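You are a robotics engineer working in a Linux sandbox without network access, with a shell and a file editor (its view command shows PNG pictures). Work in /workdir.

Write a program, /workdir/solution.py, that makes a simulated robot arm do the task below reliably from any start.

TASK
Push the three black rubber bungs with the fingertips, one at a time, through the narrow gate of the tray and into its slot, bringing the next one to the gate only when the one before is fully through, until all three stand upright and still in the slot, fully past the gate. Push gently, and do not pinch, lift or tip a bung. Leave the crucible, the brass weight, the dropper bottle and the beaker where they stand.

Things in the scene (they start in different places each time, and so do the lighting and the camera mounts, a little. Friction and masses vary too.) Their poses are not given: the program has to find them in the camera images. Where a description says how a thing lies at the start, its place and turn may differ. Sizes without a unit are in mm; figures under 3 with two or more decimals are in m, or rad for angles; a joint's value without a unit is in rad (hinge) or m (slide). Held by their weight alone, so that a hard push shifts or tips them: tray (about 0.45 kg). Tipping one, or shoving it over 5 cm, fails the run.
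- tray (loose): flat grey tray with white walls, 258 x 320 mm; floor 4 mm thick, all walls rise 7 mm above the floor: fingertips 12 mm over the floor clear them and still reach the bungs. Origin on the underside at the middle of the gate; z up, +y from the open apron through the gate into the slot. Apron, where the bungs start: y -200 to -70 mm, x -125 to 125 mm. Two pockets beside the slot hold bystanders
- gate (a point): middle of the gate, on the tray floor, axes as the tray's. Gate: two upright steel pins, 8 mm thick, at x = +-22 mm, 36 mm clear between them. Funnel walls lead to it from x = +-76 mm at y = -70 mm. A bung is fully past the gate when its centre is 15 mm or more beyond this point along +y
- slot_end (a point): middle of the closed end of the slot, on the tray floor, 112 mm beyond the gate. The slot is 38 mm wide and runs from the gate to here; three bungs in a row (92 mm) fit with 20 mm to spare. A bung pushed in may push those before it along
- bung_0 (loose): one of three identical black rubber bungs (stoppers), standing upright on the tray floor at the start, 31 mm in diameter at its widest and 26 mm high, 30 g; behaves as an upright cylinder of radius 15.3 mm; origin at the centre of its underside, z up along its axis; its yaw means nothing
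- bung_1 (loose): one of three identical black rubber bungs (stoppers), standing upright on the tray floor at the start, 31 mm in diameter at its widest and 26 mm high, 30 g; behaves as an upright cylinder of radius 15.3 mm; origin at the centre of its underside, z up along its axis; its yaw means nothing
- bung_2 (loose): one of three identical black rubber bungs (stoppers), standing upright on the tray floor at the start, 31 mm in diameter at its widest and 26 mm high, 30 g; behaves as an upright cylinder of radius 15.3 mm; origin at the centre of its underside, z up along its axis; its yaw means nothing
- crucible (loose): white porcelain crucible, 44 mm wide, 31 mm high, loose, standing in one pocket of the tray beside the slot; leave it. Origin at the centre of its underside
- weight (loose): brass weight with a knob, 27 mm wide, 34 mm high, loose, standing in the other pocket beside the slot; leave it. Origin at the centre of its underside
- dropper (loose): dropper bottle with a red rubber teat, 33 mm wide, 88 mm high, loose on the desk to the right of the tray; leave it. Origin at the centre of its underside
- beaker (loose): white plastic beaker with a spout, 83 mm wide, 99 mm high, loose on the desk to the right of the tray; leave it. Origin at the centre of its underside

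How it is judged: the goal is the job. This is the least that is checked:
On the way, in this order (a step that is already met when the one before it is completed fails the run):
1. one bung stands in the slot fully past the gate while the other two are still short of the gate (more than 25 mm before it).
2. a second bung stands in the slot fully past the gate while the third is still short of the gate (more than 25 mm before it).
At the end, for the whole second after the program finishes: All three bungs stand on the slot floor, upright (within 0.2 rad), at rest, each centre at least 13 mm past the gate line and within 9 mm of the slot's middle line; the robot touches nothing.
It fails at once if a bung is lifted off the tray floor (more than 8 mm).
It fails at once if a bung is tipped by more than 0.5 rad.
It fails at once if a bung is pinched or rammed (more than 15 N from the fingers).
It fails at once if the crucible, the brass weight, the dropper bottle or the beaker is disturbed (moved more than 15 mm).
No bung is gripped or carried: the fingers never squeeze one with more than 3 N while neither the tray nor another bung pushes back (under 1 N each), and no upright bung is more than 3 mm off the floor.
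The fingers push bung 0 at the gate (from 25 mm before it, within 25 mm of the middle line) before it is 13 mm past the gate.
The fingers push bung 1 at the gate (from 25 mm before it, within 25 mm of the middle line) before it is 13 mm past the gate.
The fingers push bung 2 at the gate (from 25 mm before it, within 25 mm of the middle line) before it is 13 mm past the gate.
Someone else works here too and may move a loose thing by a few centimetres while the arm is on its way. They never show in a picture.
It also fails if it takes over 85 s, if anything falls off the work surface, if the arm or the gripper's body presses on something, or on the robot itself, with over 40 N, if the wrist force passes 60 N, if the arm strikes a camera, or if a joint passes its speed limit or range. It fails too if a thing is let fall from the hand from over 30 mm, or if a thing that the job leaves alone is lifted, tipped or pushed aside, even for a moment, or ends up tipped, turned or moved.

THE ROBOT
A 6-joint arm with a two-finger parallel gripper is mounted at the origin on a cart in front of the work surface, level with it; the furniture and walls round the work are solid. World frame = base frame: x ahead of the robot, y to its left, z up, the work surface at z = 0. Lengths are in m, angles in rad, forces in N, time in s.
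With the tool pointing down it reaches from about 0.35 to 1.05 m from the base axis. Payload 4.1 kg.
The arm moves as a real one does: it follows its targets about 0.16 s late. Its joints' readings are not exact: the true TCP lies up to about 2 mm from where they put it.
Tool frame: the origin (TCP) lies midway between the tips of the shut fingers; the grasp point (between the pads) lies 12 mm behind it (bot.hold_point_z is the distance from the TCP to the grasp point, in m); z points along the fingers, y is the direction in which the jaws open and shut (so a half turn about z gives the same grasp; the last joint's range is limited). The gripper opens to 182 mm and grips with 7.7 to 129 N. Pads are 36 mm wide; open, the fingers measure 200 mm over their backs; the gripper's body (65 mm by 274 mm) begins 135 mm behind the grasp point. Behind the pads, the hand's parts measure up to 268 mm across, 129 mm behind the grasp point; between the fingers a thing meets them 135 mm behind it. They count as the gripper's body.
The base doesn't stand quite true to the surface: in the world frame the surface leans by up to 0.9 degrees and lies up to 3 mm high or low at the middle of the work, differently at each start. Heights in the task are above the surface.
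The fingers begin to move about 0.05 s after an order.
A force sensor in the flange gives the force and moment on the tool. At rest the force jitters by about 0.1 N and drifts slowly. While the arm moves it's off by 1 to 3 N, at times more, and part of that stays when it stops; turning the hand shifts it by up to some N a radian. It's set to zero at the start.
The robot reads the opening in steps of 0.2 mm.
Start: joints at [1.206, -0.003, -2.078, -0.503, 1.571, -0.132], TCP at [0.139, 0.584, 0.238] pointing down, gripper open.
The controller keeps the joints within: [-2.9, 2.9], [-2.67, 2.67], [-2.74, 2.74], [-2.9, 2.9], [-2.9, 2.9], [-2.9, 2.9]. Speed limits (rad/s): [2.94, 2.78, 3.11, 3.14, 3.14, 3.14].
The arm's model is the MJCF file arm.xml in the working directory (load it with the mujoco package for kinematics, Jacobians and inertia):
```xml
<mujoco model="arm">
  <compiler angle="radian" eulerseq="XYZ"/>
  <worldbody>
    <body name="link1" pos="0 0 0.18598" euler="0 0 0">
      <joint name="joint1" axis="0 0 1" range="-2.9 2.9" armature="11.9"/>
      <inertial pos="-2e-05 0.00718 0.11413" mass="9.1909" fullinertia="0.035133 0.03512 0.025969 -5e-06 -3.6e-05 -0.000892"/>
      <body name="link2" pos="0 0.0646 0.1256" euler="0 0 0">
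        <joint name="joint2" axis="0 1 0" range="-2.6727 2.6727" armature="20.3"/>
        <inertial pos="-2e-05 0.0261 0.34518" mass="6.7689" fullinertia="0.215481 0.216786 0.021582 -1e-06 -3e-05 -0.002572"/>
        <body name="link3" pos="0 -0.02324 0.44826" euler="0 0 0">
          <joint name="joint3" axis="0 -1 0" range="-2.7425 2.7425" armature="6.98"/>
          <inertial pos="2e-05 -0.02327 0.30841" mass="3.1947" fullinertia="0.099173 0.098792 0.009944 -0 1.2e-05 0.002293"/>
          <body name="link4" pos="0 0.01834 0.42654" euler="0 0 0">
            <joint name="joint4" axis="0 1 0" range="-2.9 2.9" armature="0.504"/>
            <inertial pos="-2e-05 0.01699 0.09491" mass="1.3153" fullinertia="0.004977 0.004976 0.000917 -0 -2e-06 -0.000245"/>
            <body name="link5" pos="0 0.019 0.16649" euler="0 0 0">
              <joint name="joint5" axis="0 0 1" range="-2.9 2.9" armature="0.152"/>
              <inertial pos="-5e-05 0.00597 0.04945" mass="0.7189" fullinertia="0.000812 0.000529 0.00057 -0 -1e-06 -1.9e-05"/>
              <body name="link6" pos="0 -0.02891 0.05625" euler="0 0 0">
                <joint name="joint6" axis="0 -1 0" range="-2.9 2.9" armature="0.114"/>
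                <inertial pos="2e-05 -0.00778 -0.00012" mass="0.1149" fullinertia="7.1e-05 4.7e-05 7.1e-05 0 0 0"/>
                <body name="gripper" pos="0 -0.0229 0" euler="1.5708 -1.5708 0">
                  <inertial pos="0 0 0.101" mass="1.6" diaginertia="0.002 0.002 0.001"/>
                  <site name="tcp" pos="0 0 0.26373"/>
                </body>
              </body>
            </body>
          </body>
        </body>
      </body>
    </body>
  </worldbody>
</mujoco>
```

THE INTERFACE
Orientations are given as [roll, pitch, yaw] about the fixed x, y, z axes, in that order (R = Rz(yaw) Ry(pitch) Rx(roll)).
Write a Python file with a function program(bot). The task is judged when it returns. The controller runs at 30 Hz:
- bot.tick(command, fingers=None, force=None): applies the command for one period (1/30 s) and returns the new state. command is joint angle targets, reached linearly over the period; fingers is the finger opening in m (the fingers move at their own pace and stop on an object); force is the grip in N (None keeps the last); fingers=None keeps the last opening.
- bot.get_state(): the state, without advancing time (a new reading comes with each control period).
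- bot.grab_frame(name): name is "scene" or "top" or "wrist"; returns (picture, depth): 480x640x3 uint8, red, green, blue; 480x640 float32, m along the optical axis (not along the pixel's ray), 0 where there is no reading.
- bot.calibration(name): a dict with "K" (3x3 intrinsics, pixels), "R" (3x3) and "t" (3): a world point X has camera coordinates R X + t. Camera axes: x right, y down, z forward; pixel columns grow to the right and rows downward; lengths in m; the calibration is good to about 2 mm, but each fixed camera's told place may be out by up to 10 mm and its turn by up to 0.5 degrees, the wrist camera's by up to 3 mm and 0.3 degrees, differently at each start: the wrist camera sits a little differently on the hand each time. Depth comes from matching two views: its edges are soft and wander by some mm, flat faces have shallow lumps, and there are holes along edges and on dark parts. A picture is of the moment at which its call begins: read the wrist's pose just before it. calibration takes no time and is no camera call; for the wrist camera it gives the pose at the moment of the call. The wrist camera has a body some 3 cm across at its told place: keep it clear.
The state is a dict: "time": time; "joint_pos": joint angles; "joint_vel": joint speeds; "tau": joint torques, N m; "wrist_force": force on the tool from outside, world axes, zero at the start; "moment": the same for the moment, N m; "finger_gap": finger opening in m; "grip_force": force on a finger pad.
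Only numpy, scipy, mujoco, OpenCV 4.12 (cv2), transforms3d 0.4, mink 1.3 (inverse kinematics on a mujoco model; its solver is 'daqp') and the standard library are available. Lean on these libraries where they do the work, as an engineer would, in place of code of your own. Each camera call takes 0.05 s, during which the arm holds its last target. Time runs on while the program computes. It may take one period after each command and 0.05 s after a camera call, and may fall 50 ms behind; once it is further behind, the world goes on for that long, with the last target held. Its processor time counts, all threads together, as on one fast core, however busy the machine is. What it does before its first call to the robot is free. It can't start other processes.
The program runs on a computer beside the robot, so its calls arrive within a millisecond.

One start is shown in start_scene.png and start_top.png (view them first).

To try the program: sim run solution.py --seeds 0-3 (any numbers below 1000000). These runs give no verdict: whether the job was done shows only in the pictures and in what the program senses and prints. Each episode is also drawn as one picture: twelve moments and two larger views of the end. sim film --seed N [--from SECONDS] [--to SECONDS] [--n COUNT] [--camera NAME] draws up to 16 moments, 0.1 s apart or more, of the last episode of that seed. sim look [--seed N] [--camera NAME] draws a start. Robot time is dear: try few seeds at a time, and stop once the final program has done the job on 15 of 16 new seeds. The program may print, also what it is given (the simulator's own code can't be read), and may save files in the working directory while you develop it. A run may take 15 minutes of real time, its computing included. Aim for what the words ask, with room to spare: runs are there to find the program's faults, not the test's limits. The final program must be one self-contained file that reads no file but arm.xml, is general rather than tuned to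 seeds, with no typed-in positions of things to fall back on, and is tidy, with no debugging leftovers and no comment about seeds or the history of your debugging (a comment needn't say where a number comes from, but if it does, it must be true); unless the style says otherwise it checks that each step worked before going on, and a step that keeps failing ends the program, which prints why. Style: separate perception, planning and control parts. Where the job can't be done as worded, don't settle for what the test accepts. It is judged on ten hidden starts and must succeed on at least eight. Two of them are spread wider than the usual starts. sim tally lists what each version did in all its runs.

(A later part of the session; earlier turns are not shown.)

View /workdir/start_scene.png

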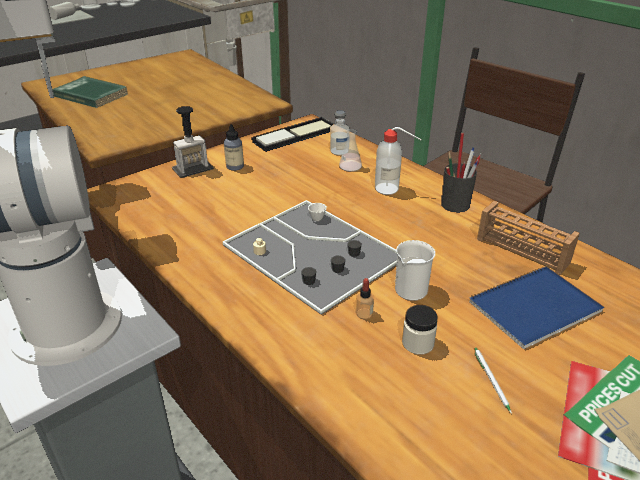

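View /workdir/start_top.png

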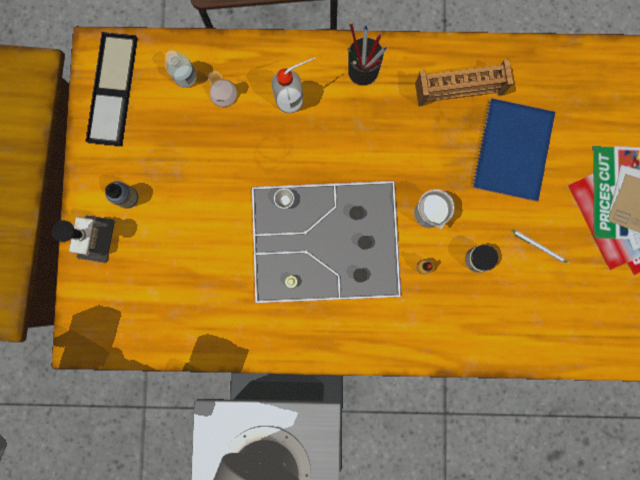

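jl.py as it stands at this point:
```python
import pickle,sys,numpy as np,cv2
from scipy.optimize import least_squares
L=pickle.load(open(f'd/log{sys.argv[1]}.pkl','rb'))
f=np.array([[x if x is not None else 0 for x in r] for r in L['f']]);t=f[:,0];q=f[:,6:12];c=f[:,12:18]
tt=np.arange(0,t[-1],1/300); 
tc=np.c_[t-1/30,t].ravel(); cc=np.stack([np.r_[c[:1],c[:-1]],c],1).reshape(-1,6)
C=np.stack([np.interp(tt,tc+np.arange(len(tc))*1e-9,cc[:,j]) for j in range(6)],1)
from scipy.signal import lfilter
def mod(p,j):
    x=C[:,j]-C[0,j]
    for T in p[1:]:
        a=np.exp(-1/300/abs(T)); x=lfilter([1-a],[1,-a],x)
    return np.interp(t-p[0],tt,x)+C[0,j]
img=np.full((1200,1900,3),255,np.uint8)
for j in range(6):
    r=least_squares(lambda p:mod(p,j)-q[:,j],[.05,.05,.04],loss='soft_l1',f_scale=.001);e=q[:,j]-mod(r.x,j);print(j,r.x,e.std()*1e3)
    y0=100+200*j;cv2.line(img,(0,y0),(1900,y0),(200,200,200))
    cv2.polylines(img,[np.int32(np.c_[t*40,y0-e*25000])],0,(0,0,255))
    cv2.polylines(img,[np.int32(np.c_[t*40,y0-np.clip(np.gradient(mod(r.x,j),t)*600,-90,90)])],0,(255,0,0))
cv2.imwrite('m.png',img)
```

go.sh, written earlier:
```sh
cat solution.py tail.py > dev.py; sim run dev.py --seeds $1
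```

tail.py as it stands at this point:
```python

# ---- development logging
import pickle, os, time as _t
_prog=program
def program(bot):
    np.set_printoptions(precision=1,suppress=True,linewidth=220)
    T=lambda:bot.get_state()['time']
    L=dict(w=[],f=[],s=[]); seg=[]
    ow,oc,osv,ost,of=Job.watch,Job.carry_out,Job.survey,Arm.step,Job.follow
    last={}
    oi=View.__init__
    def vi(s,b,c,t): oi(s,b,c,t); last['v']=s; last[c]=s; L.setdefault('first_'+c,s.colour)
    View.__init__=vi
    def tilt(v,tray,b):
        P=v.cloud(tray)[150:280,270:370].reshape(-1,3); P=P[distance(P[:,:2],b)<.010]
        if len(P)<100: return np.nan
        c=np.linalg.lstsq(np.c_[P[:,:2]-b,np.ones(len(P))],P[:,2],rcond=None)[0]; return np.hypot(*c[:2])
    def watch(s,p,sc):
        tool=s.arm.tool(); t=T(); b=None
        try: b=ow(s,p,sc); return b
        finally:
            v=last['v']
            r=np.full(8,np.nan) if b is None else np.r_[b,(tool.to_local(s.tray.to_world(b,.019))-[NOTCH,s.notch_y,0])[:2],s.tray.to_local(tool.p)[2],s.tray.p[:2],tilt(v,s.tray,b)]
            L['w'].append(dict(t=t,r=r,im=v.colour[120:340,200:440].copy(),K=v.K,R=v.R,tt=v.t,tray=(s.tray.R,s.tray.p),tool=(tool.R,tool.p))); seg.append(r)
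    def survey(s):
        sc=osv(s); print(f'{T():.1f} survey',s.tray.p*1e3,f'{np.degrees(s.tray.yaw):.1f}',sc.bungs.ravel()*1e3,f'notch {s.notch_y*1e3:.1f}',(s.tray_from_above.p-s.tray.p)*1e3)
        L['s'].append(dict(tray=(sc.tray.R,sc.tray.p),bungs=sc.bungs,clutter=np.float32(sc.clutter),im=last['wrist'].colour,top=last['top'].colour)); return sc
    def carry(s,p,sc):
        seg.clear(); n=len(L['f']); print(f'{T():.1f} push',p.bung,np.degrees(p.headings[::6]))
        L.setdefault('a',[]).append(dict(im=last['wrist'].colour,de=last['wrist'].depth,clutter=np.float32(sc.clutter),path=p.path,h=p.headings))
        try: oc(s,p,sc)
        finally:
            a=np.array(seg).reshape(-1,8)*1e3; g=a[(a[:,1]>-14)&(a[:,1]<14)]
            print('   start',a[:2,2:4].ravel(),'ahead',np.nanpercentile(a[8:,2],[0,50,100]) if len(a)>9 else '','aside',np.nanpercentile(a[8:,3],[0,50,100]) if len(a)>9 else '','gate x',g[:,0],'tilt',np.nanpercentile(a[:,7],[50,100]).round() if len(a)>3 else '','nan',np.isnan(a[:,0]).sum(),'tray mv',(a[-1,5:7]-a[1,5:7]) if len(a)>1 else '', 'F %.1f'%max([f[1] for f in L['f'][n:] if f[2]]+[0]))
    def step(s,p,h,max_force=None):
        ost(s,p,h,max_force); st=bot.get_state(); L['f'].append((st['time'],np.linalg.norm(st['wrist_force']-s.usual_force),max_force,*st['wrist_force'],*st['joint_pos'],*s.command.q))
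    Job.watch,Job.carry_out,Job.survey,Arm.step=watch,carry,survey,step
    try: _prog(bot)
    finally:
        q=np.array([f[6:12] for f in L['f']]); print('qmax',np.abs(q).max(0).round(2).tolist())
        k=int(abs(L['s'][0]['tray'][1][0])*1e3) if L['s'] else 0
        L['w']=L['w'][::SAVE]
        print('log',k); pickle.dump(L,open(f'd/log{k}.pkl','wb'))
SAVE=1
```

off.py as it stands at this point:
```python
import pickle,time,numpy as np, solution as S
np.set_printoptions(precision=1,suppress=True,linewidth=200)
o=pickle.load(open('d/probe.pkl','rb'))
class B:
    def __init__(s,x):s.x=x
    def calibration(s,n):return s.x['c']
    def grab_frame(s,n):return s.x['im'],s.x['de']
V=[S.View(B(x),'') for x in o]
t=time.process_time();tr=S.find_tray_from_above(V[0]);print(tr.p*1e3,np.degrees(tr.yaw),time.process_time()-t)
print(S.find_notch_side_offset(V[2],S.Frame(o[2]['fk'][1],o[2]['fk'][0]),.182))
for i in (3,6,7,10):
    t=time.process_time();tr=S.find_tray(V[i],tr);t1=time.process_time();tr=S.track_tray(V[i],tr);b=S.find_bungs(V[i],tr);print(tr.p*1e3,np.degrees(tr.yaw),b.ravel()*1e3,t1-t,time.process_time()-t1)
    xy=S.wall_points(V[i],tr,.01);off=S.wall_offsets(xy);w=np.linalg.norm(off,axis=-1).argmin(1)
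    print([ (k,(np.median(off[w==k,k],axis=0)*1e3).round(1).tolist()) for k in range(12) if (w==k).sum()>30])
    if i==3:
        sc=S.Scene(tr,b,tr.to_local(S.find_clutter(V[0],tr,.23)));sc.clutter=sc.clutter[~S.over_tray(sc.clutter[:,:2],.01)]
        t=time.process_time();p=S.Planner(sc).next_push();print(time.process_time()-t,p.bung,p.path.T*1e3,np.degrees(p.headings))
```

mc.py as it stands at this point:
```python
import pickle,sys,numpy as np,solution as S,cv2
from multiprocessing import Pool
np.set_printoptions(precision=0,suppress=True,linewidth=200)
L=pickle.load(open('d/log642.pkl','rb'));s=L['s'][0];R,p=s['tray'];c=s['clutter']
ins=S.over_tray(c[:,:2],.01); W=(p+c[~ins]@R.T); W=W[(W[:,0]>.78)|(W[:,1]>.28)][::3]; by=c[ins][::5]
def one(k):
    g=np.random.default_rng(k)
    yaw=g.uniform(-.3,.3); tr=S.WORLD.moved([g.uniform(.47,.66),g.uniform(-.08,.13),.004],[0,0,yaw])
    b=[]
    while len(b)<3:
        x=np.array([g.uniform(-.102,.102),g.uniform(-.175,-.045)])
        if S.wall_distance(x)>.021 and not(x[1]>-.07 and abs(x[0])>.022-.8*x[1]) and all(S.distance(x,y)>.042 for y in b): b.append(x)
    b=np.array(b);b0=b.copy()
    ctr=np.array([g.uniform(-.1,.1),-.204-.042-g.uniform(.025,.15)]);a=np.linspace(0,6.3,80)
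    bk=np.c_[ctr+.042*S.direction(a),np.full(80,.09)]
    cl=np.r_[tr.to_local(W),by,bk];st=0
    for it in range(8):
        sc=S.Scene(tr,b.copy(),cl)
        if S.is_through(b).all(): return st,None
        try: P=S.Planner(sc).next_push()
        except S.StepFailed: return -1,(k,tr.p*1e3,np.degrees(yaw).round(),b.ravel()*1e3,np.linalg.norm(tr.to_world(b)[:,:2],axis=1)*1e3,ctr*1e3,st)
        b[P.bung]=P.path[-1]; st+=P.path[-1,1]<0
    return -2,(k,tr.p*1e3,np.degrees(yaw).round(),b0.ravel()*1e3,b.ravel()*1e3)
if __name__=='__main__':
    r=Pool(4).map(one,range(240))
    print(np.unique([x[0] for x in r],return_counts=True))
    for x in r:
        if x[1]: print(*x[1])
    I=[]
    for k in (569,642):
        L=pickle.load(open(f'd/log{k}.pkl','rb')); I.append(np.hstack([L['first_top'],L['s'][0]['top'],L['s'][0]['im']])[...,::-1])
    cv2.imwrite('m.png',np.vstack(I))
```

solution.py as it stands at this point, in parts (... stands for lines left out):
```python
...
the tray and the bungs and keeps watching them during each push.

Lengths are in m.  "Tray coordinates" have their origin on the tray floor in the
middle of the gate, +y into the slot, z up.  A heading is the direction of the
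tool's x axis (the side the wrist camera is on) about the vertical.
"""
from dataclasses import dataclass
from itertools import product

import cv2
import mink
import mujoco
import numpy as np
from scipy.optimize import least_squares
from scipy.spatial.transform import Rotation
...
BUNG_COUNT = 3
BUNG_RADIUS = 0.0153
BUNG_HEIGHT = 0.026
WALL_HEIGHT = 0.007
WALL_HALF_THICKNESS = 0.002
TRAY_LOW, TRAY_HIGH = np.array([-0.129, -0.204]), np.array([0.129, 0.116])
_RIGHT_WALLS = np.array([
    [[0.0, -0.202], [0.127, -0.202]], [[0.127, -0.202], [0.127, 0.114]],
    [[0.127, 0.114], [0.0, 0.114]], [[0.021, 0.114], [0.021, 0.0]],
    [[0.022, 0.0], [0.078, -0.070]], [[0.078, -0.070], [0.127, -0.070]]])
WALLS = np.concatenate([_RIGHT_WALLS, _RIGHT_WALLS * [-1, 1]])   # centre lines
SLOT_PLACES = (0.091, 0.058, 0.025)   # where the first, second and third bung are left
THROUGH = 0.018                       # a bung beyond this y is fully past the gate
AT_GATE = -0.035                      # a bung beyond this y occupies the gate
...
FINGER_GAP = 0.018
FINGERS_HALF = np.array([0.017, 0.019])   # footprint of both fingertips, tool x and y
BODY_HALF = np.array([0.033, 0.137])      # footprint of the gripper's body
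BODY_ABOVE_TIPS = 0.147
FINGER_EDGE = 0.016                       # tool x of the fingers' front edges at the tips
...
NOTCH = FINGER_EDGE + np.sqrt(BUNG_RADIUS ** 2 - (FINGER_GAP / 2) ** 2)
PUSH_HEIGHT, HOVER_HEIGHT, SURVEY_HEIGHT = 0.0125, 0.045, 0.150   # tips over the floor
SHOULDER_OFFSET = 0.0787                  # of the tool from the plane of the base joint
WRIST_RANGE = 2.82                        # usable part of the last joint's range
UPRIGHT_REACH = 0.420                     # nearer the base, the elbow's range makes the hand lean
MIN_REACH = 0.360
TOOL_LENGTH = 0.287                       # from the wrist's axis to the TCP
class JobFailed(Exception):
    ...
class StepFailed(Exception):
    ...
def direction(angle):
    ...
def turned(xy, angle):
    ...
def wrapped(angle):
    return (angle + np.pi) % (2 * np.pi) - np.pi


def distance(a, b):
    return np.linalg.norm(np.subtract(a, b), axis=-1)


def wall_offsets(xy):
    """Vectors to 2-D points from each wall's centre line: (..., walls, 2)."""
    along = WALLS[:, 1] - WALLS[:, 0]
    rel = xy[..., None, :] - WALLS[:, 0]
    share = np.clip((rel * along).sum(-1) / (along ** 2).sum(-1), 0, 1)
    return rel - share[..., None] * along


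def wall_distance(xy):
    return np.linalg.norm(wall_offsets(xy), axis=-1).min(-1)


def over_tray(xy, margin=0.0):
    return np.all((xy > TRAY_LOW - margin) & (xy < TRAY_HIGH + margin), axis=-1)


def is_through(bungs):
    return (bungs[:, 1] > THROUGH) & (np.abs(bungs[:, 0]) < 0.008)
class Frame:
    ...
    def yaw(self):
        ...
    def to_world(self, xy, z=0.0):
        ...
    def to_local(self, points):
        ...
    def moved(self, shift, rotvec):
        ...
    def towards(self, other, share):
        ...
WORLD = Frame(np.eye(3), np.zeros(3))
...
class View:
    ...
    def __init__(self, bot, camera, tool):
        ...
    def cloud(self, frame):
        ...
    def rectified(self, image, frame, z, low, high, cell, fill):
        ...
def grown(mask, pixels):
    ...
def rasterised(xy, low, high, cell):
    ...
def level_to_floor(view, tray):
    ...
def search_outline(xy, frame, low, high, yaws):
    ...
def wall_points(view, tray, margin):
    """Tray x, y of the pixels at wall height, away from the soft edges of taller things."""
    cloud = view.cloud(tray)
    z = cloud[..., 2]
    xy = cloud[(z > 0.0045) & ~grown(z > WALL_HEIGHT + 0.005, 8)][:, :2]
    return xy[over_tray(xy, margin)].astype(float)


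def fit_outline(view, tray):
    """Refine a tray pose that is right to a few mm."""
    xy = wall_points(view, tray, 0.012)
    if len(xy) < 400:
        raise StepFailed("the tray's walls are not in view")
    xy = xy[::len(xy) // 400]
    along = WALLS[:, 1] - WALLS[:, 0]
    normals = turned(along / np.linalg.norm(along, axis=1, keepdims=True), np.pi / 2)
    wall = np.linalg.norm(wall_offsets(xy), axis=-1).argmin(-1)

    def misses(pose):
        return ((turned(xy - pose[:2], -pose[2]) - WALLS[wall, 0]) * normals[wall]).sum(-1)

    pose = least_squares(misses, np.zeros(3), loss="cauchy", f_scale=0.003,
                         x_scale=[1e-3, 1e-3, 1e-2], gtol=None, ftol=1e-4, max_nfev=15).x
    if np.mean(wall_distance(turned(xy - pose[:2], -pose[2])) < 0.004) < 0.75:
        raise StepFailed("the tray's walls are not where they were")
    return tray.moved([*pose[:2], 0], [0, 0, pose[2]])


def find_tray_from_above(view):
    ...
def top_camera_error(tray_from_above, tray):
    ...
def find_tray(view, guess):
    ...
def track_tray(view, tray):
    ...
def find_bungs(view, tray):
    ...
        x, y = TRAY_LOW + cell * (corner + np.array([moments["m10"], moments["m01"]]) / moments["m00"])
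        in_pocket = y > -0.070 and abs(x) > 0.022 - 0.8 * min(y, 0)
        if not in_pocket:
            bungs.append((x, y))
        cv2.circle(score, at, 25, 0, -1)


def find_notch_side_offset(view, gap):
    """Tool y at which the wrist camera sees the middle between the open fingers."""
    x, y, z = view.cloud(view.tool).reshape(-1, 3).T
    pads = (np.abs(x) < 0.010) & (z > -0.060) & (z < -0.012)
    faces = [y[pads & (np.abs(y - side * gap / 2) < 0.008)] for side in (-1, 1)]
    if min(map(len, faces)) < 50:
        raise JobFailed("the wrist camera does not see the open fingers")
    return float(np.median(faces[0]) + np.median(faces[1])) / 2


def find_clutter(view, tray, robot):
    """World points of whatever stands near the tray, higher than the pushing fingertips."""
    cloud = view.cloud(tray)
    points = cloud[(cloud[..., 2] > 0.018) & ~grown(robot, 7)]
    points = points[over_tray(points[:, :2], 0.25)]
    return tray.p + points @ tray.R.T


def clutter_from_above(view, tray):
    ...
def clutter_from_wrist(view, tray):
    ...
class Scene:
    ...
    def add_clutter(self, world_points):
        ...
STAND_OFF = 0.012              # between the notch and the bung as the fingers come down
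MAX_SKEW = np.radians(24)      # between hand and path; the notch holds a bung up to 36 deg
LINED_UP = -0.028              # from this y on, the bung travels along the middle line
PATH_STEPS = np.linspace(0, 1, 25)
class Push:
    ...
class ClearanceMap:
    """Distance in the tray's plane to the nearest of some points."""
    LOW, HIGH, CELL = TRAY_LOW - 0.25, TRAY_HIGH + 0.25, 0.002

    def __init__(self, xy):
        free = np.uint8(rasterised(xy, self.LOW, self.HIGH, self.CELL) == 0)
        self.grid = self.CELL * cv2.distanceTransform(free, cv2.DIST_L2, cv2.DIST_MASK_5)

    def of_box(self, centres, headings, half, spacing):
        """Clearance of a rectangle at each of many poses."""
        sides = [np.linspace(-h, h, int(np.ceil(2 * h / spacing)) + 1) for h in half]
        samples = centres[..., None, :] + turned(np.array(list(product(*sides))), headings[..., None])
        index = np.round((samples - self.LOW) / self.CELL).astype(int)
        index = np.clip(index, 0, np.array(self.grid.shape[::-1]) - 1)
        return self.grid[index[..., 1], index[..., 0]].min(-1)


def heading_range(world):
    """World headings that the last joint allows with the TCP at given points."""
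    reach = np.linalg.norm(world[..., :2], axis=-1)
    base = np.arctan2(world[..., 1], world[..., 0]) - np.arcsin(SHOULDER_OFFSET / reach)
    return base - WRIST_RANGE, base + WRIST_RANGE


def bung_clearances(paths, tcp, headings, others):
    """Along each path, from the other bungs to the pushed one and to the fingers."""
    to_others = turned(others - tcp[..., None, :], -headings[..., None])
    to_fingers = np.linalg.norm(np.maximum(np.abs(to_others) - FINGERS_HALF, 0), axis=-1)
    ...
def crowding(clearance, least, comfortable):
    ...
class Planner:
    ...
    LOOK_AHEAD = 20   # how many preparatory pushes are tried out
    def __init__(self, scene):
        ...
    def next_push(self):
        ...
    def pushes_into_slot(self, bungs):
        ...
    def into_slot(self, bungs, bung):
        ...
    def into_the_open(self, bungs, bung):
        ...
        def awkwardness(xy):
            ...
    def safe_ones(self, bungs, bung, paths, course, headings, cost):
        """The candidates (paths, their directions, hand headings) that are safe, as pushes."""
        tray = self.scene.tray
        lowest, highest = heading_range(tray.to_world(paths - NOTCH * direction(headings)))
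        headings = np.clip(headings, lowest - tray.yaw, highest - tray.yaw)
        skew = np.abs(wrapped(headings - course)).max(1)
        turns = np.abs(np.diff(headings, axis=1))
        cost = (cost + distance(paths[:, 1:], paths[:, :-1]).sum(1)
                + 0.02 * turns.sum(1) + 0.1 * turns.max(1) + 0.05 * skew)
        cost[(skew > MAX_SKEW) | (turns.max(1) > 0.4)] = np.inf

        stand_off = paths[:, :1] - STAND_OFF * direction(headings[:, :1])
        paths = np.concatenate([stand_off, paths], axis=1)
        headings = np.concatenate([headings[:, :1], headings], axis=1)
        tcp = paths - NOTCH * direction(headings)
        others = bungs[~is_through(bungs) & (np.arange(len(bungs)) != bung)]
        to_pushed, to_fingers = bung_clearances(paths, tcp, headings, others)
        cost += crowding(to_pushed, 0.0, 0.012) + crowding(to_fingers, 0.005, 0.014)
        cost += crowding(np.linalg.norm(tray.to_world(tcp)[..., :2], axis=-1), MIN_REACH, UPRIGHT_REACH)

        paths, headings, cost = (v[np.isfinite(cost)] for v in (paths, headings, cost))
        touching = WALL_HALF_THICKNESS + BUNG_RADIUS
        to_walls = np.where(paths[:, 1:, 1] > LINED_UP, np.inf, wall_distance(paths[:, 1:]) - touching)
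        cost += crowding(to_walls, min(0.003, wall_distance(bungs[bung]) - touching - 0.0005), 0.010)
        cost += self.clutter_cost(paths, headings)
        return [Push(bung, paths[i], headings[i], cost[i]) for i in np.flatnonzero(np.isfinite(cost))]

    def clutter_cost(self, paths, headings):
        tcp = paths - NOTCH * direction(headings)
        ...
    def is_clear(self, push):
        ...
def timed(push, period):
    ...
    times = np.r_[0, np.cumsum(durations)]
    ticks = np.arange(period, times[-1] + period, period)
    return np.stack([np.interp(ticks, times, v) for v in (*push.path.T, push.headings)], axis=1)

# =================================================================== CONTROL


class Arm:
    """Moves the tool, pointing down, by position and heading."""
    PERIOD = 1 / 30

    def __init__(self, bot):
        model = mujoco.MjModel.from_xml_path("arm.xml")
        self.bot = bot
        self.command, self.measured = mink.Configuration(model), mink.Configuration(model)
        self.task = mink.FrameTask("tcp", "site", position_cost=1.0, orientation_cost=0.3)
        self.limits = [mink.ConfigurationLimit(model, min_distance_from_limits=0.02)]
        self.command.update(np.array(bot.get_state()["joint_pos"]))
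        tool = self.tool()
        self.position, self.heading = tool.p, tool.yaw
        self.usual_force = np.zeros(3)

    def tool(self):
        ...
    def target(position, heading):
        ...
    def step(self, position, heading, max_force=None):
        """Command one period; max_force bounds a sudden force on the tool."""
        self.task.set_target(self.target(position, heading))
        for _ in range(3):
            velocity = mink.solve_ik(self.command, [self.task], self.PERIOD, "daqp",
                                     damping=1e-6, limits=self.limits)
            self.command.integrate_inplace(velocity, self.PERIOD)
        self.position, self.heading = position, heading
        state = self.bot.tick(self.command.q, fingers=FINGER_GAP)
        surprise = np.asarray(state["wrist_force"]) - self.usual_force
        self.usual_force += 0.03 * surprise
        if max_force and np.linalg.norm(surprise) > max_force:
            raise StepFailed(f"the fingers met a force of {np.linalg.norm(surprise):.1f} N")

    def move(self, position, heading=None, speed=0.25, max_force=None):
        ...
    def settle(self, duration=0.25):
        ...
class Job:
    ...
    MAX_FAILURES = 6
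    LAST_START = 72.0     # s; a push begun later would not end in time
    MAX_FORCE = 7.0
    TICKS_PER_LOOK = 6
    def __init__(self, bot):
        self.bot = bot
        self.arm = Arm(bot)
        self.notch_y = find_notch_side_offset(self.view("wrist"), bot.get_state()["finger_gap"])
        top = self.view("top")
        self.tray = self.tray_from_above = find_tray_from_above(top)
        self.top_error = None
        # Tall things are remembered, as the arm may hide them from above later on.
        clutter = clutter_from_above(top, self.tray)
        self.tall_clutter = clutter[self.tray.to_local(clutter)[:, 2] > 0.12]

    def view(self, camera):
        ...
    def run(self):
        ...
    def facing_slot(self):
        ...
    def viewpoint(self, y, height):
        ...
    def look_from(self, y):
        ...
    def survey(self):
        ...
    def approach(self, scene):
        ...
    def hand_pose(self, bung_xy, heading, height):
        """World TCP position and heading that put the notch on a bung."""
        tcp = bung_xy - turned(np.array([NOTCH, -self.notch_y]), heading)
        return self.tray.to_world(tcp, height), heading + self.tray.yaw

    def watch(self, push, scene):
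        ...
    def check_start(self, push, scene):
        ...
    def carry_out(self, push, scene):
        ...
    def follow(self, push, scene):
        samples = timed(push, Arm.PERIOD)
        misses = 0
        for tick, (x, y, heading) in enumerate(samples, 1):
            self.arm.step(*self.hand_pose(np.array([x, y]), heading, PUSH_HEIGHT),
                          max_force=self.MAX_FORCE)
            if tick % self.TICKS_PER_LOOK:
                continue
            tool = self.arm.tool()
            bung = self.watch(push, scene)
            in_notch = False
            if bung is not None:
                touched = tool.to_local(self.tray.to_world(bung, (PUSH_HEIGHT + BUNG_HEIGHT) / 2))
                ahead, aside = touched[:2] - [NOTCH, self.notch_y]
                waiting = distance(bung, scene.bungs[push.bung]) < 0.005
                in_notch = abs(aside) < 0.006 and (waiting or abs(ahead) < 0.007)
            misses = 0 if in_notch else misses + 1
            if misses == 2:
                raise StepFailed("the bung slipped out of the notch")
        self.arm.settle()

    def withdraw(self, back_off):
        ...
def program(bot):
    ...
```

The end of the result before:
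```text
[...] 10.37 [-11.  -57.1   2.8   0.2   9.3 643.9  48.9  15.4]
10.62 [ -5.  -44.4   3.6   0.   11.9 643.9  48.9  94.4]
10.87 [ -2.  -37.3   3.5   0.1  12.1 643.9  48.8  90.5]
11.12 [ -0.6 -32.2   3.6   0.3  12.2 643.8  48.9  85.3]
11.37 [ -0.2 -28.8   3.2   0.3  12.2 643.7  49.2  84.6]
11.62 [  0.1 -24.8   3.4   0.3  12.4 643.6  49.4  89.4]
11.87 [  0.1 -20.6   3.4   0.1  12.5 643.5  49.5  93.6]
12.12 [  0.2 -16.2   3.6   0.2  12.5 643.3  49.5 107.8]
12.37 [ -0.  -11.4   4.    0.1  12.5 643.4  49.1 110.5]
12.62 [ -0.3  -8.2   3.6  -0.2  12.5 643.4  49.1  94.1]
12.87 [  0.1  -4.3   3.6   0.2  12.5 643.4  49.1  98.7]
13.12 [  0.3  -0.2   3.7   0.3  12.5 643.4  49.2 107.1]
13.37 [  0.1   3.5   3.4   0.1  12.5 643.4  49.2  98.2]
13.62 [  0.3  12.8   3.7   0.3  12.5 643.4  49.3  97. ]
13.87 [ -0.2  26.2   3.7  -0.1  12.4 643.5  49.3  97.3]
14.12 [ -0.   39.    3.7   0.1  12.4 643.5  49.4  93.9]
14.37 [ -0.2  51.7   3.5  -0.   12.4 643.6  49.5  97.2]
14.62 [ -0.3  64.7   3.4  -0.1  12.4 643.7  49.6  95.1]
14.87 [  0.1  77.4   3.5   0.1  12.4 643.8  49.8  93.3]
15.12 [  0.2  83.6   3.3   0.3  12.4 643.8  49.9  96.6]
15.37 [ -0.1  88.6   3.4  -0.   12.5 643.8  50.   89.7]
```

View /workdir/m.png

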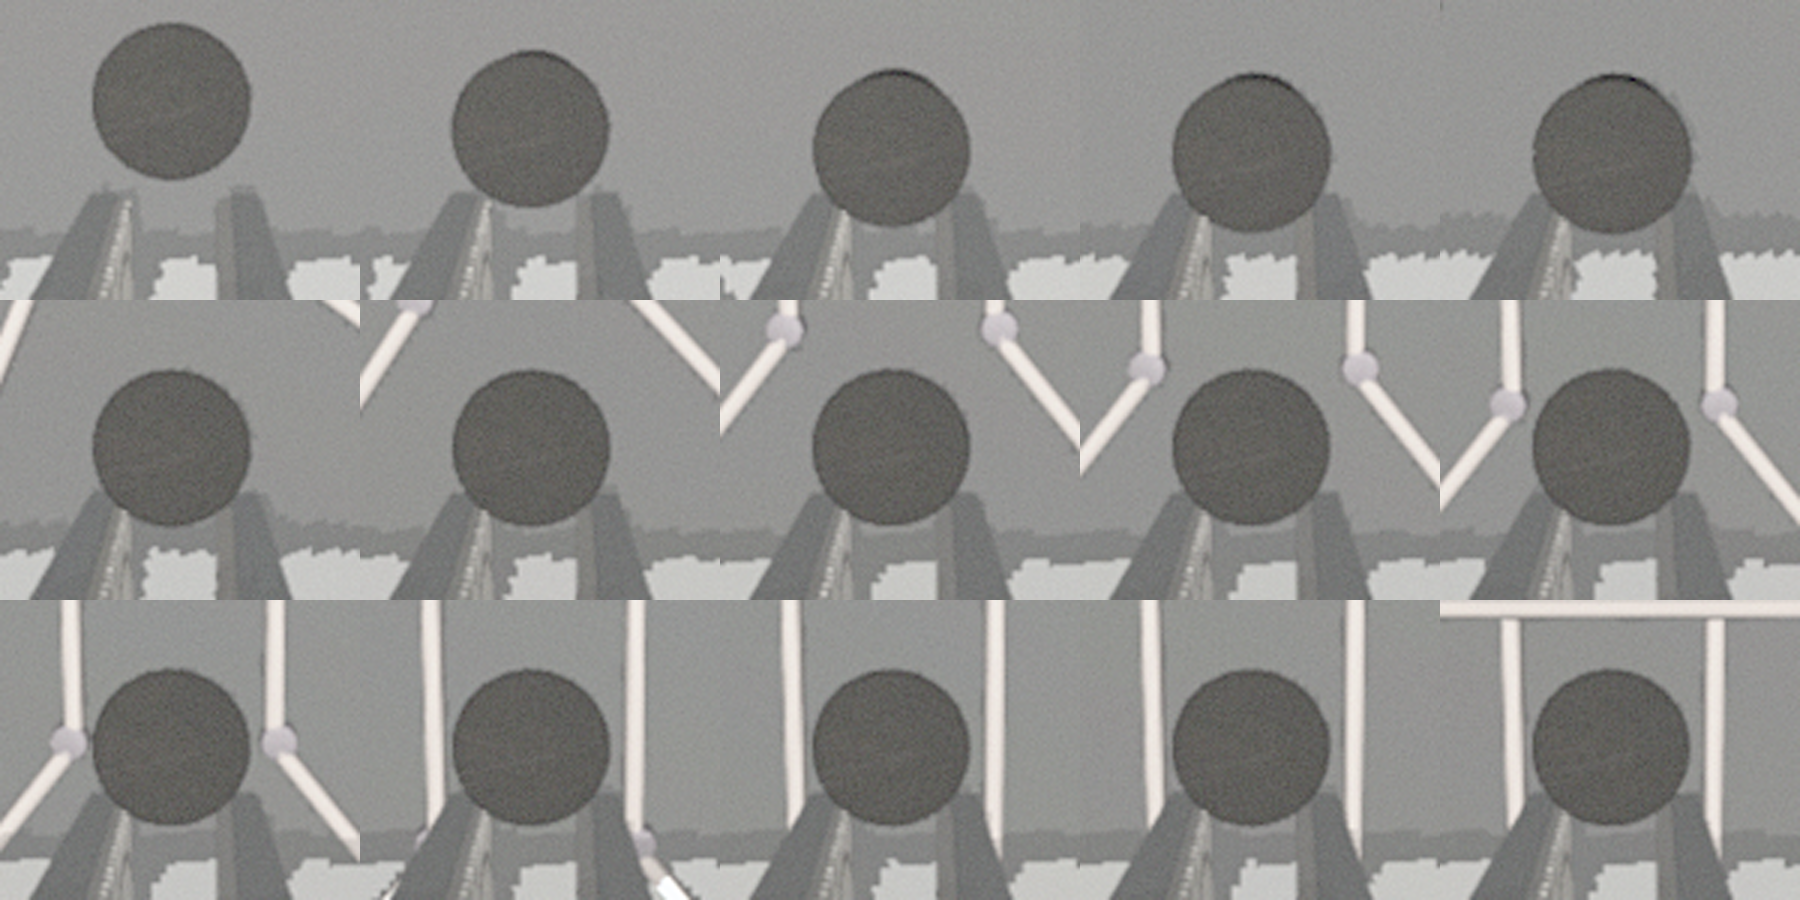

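```bash
cd /workdir; cat > idn.py <<'E'
import pickle,sys,numpy as np,cv2
from scipy.optimize import least_squares
from scipy.signal import lfilter
# servo: reference = delayed, filtered command; PI(D) servo; Coulomb friction
dt=1/150
def load(k):
    L=pickle.load(open(f'd/log{k}.pkl','rb'))
    f=np.array([[x if x is not None else 0 for x in r] for r in L['f']]);t=f[:,0];q=f[:,6:12];c=f[:,12:18]
    tt=np.arange(0,t[-1],dt);tc=np.c_[t-1/30,t].ravel(); cc=np.stack([np.r_[c[:1],c[:-1]],c],1).reshape(-1,6)
    return t,q,tt,np.stack([np.interp(tt,tc+np.arange(len(tc))*1e-9,cc[:,j]) for j in range(6)],1),f[:,2]>0
def sim(p,tt,c):
    d,T,w,Ti,B=p
    x=np.interp(tt-d,tt,c)-c[0];a=np.exp(-dt/T);r=(lfilter([1-a],[1,-a],x)+c[0]).tolist()
    q=r[0];I=0;out=[];rp=r[0]
    for ri in r:
        u=(ri-q)+I+B*(ri-rp)/dt;rp=ri
        if abs(u)>w:q+=(u-(w if u>0 else -w))*dt/(B+dt)
        I+=(ri-q)*dt/Ti;out.append(q)
    return np.array(out)
if __name__=='__main__':
  for k in sys.argv[1:]:
    t,q,tt,C,m=load(k)
    for j in (0,1,2,3,5):
        f=lambda p:(np.interp(t,tt,sim(p,tt,C[:,j]))-q[:,j])[m]
        r=least_squares(f,[.1,.06,.004,.3,.03],bounds=([0,.005,0,.03,.001],[.2,.2,.05,3,.3]),x_scale=[.01,.01,.001,.1,.01],diff_step=1e-2,max_nfev=25)
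        p=r.x.copy();p[2]=0
        print(k,j,r.x.round(4),'rms %.2f max %.2f | no friction max %.2f'%(r.fun.std()*1e3,abs(r.fun).max()*1e3,abs(f(p)).max()*1e3))
E
python3 idn.py 642 633 630 585 569
```

```text
642 0 [0.0954 0.059  0.0066 0.3214 0.0038] rms 0.40 max 2.15 | no friction max 5.34
642 1 [0.1311 0.0226 0.0023 0.5818 0.0764] rms 0.83 max 4.27 | no friction max 5.90
642 2 [0.0972 0.0579 0.0052 0.3606 0.0225] rms 0.61 max 3.55 | no friction max 10.47
642 3 [0.0769 0.0784 0.0043 0.3735 0.001 ] rms 0.49 max 2.96 | no friction max 8.10
642 5 [0.0739 0.0838 0.0028 0.3103 0.0031] rms 0.36 max 2.86 | no friction max 6.09
633 0 [0.0943 0.0592 0.0087 0.2251 0.0454] rms 0.32 max 1.85 | no friction max 9.08
633 1 [0.1358 0.0201 0.0052 0.1759 0.0372] rms 0.46 max 2.58 | no friction max 4.71
633 2 [0.0979 0.0559 0.0071 0.202  0.0135] rms 0.34 max 2.26 | no friction max 6.89
633 3 [0.0766 0.0791 0.0056 0.2188 0.0052] rms 0.13 max 0.85 | no friction max 5.04
633 5 [0.0734 0.0829 0.0027 0.3247 0.001 ] rms 0.36 max 1.97 | no friction max 5.55
630 0 [0.0892 0.0647 0.0106 0.2018 0.0595] rms 0.24 max 0.61 | no friction max 3.75
630 1 [0.1375 0.0184 0.0049 0.1874 0.0427] rms 0.42 max 2.00 | no friction max 4.33
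630 2 [0.0976 0.0562 0.0068 0.2029 0.0114] rms 0.33 max 2.27 | no friction max 7.06
630 3 [0.077  0.0785 0.006  0.2037 0.001 ] rms 0.08 max 0.42 | no friction max 5.42
630 5 [0.0744 0.0815 0.0033 0.2143 0.001 ] rms 0.18 max 0.91 | no friction max 5.28
585 0 [0.0884 0.0653 0.0099 0.2199 0.053 ] rms 0.26 max 0.64 | no friction max 6.04
585 1 [0.1364 0.0198 0.0047 0.1903 0.0482] rms 0.41 max 1.88 | no friction max 5.15
585 2 [0.0976 0.0558 0.0059 0.2502 0.001 ] rms 0.34 max 2.13 | no friction max 6.09
585 3 [0.0755 0.0804 0.0055 0.2226 0.0011] rms 0.11 max 0.80 | no friction max 4.39
585 5 [0.0734 0.0832 0.0028 0.2706 0.0012] rms 0.27 max 1.86 | no friction max 5.12
569 0 [9.5300e-02 5.7100e-02 5.0000e-04 1.5599e+00 2.7180e-01] rms 0.63 max 5.41 | no friction max 6.07
569 1 [0.1438 0.0125 0.0045 0.203  0.0249] rms 0.47 max 2.20 | no friction max 4.05
569 2 [0.098  0.0559 0.0074 0.1847 0.0187] rms 0.27 max 1.95 | no friction max 7.12
569 3 [0.0758 0.0808 0.0052 0.2399 0.0017] rms 0.21 max 1.83 | no friction max 4.76
569 5 [0.0716 0.0856 0.0025 0.3215 0.001 ] rms 0.41 max 2.28 | no friction max 5.79
```

View /workdir/m.png

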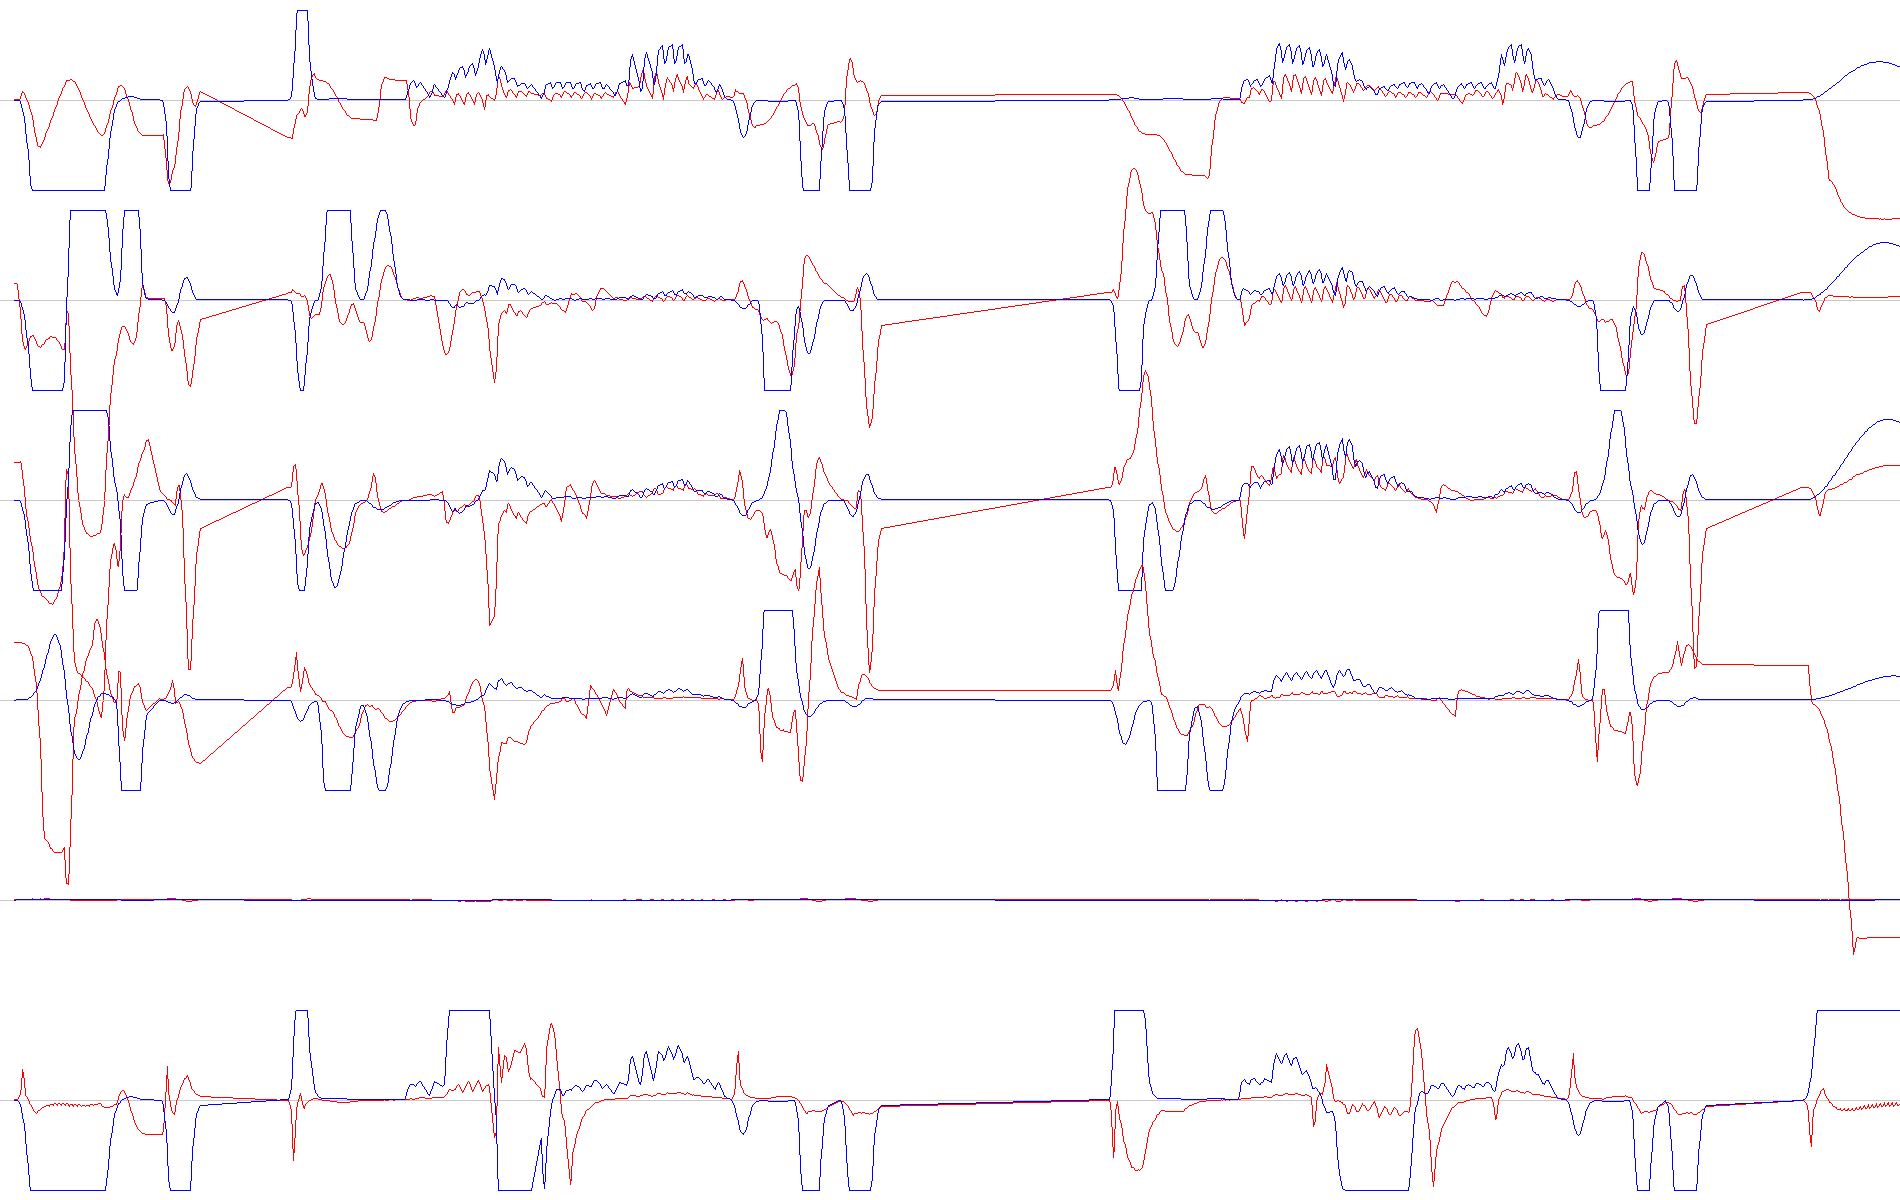

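```bash
cd /workdir; python3 - <<'E'
s=open('solution.py').read()
def rep(a,b,n=1):
    global s
    assert s.count(a)==n,(a,s.count(a))
    s=s.replace(a,b)
a=s.index("    def of_box(");b=s.index("def heading_range")
s=s[:a]+'''    def of_box(self, centres, headings, half, spacing):
        """Clearance of a rectangle along each of many paths, from a grid of points on it."""
        cells = np.float32((centres - self.LOW) / self.CELL)
        x_axis = np.float32(direction(headings) / self.CELL)
        y_axis = np.float32(direction(headings + np.pi / 2) / self.CELL)
        clearance = np.ones(headings.shape, np.float32)
        sides = [np.linspace(-h, h, int(np.ceil(2 * h / spacing)) + 1).tolist() for h in half]
        for x, y in product(*sides):
            clearance = np.minimum(clearance, cv2.remap(
                self.grid, cells + x * x_axis + y * y_axis, None, cv2.INTER_NEAREST,
                borderMode=cv2.BORDER_REPLICATE))
        return clearance


'''+s[b:]
rep("""(paths, headings, cost))
""","""(paths, headings, cost))
        if not len(cost):
            return []
""")
a=s.index("def wall_offsets(");b=s.index("def over_tray")
s=s[:a]+'''def wall_distances(xy):
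    """From 2-D points to the centre line of each wall in turn."""
    for start, end in WALLS:
        along, rel = end - start, xy - start
        share = np.clip(rel @ along / (along @ along), 0, 1)
        yield np.hypot(rel[..., 0] - share * along[0], rel[..., 1] - share * along[1])


def wall_distance(xy):
    return reduce(np.minimum, wall_distances(xy))


'''+s[b:]
rep("wall = np.linalg.norm(wall_offsets(xy), axis=-1).argmin(-1)","wall = np.argmin(list(wall_distances(xy)), axis=0)")
rep("from itertools","from functools import reduce\nfrom itertools")
rep("""    cloud = view.cloud(tray)
    points = cloud[(cloud[..., 2] > 0.018) & ~grown(robot, 7)]
""","""    cloud = view.cloud(tray)
    points = cloud[(cloud[..., 2] > 0.018) & ~grown(robot, 7)][::2]
""")
a=s.index("def find_notch_side_offset(");b=s.index("def find_clutter")
s=s[:a]+'''def find_notch(view, gap):
    """Tool x, y of a bung in the notch as the wrist camera would see it, from the open fingers."""
    x, y, z = view.cloud(view.tool).reshape(-1, 3).T
    near_tips = (z > -0.050) & (z < -0.012)
    pads = [y[near_tips & (np.abs(x) < 0.010) & (np.abs(y - side * gap / 2) < 0.008)]
            for side in (-1, 1)]
    if min(map(len, pads)) < 50:
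        raise JobFailed("the wrist camera does not see the open fingers")
    middle = (np.median(pads[0]) + np.median(pads[1])) / 2
    behind_pad = np.abs(y - middle) - gap / 2
    front = x[near_tips & (behind_pad > 0.003) & (behind_pad < 0.007) & (np.abs(x - FINGER_EDGE) < 0.008)]
    if len(front) < 20:
        raise JobFailed("the wrist camera does not see the fingers' front edges")
    return np.array([NOTCH + np.median(front) - FINGER_EDGE, middle])


'''+s[b:]
rep("self.notch_y = find_notch_side_offset(","self.notch = find_notch(")
rep("turned(np.array([NOTCH, -self.notch_y]), heading)","turned(self.notch * [1, -1], heading)   # the tool's z points down")
rep("touched[:2] - [NOTCH, self.notch_y]","touched[:2] - self.notch")
open('solution.py','w').write(s)
s=open('tail.py').read()
rep("[NOTCH,s.notch_y,0]","np.r_[s.notch,0]")
rep("f'notch {s.notch_y*1e3:.1f}'","'notch',s.notch*1e3")
open('tail.py','w').write(s)
E
python3 - <<'E'
import pickle,time,numpy as np,solution as S
o=pickle.load(open('d/probe.pkl','rb'))
class B:
    def __init__(s,x):s.x=x
    def calibration(s,n):return s.x['c']
    def grab_frame(s,n):return s.x['im'],s.x['de']
print(S.find_notch(S.View(B(o[2]),'',S.Frame(o[2]['fk'][1],o[2]['fk'][0])),.182),S.NOTCH)
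L=pickle.load(open('d/log642.pkl','rb'))
for s in L['s'][:4]:
    t=time.process_time();p=S.Planner(S.Scene(S.Frame(*s['tray']),s['bungs'],s['clutter'])).next_push();print(time.process_time()-t,len(s['clutter']),p.bung,p.cost)
E
time OMP_NUM_THREADS=1 python3 mc.py; sh go.sh 14;  sh go.sh 24
```

```text
[0.02809914 0.00042649] 0.028372954376380766
0.05074017700000022 44098 0 0.21580333443615535
0.0363882499999999 44057 1 0.24010153425278552
0.034890957 43759 2 -0.13515457868940148
0.02100313499999995 43993 2 0.1739054850034273
(array([-2, -1,  0,  1,  2]), array([  1,  11, 196,  30,   2]))
13 [633.  90.   4.] 13.0 [   0.   91.   91.  -95.   99. -138.] [638. 742. 759.] [  63. -281.] 0
28 [638.  81.   4.] 12.0 [   0.   58.    0.   91.  103. -139.] [641. 642. 769.] [  57. -312.] 1
50 [628.  35.   4.] 10.0 [ 100. -109.    0.   58.    0.   91.] [748. 625. 625.] [ -47. -394.] 1
76 [657.  63.   4.] 11.0 [ 105. -115.    0.   91.   95. -146.] [783. 659. 780.] [ -30. -295.] 3
84 [641.  77.   4.] 8.0 [ 102. -119.    0.   58.    0.   91.] [759. 647. 650.] [  68. -298.] 2
118 [648. -22.   4.] 15.0 [   0.   91.   87. -118.    0.   58.] [628. 771. 634.] [  61. -356.] 1
119 [609.  92.   4.] 16.0 [   0.   58.   97. -157.    0.   91.] [612. 746. 611.] [ -28. -287.] 0
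124 [619. 124.   4.] 10.0 [   0.   58.   90. -152.    0.   91.] [636. 733. 640.] [ -30. -312.] 1
126 [649. -66.   4.] -17.0 [  98. -159.   90. -106.  -81. -161.] [  69. -138.   -2.  -57.  -11. -161.]
158 [618.  45.   4.] 16.0 [   0.   91.   99. -130.    0.   58.] [607. 751. 610.] [ -88. -365.] 0
170 [652. 100.   4.] 10.0 [  95. -151.    0.   91.    0.   58.] [772. 664. 661.] [ -92. -325.] 0
179 [649. 122.   4.] 14.0 [   0.   91.   95. -154.    0.   58.] [660. 779. 659.] [ -36. -387.] 1
seed 14: ran (49.2 s, 1.6 s of it while the program computed)
  peaks (forces smoothed over 0.04 s; joint_speed as a share of its limit): {'wrist_N': 2.51, 'joint_speed': 0.53}
  printed:
    5.2 survey [495.1 -32.2   4.4] 9.4 [ -77.3 -149.7   48.1 -110.1    1.2 -149.1] notch [28.6  0.2] [-0.2 12.8  3.3]
    6.3 push 1 [129.8 127.  119.4 103.5  90.2  90. ]
       start [11.5  1.1 10.6 -0.5] ahead [-0.8 -0.6 -0.4] aside [0.  0.3 0.4] h [12.2 12.8] gate x [0.2 0.3 0.  0.3 0.2] tilt [ 6. 16.] nan 0 tray mv [1.1 0.3] F 1.7
    20.2 survey [494.8 -32.6   4.4] 9.3 [  -0.    90.8  -76.8 -148.9    1.4 -148.8] notch [28.6  0.2] [ 0.1 13.2  3.3]
    20.7 push 2 [90.1 90.8 91.  90.7 90.2 90. ]
       start [10.8  0.4 11.   0.4] ahead [-0.8 -0.6 -0.2] aside [-0.1  0.2  0.4] h [12.4 12.8] gate x [0.1 0.2 0.2 0.5 0.5] tilt [ 9. 17.] nan 0 tray mv [1.5 0.4] F 1.8
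    34.5 survey [495.1 -32.5   4.4] 9.2 [  -0.3   90.7   -0.4   57.   -76.9 -149.7] notch [28.6  0.2] [-0.2 13.1  3.3]
    35.5 push 2 [50.1 51.8 57.5 72.1 88.9 90. ]
       start [11.3  1.4 10.8 -0. ] ahead [-0.9 -0.6 -0.4] aside [-0.1  0.2  0.4] h [12.2 12.8] gate x [ 0.3 -0.1  0.4 -0.   0.   0.1] tilt [ 7. 25.] nan 0 tray mv [ 1.9 -0.6] F 1.7
    47.8 survey [495.9 -32.5   4.8] 9.2 [-0.3 24.1 -0.1 90.8 -0.1 57.3] notch [28.6  0.2] [-1.  13.1  3. ]
    Done: all three bungs stand in the slot.
    qmax [1.21, 0.5, 2.56, 1.28, 1.57, 2.82]
    log 495
seed 14 drawn, picture: /workdir/pics/film_14_14.png
1 run
seed 24: ran (48.87 s, 1.15 s of it while the program computed)
  peaks (forces smoothed over 0.04 s; joint_speed as a share of its limit): {'wrist_N': 2.68, 'joint_speed': 0.51}
  printed:
    5.3 survey [485.8 -14.6   5.6] 0.5 [ -81.  -128.1   77.5 -154.    13.4  -65.4] notch [32.1 -2.5] [-5.8 13.6 -3.2]
    6.1 push 2 [110.1 111.4 112.3 107.6  92.3  90. ]
       start [11.8  0.1 11.7  0. ] ahead [-0.7 -0.5 -0.1] aside [-0.5 -0.2  0. ] h [12.2 12.9] gate x [-0.3 -0.1 -0.1 -0.2] tilt [ 7. 23.] nan 0 tray mv [2.2 1.6] F 1.8
    19.0 survey [485.6 -14.4   5.6] 0.5 [  -0.3   91.2  -81.1 -128.4   77.8 -154.1] notch [32.1 -2.5] [-5.6 13.4 -3.2]
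    20.1 push 1 [49.8 47.7 46.5 55.8 85.9 90. ]
       start [15.8  2.1 12.5 -0. ] ahead [-0.6 -0.4  0. ] aside [-0.6 -0.1  0.4] h [12.3 13. ] gate x [-0.1  0.  -0.1  0.  -0.2] tilt [ 8. 24.] nan 0 tray mv [ 0.1 -1.4] F 1.9
    34.2 survey [485.5 -14.5   5.6] 0.5 [   0.    91.1   -0.1   57.2   77.5 -154. ] notch [32.1 -2.5] [-5.5 13.5 -3.2]
    35.3 push 2 [129.8 127.8 121.4 106.3  90.8  90. ]
       start [10.3 -1.4 10.9 -0.4] ahead [-0.8 -0.5 -0.2] aside [-0.6 -0.3 -0. ] h [12.1 12.8] gate x [-0.2 -0.2  0.1 -0.  -0.3  0.3] tilt [10. 20.] nan 0 tray mv [2.8 1.8] F 1.9
    47.5 survey [487.  -14.5   5.8] 0.5 [-0.1 57.1 -0.2 91.1 -0.  24. ] notch [32.1 -2.5] [-7.  13.5 -3.4]
    Done: all three bungs stand in the slot.
    qmax [1.21, 0.5, 2.7, 1.36, 1.57, 2.73]
    log 485
seed 24 drawn, picture: /workdir/pics/film_15_24.png
1 run

real	0m18.613s
user	0m36.076s
sys	0m2.636s
```

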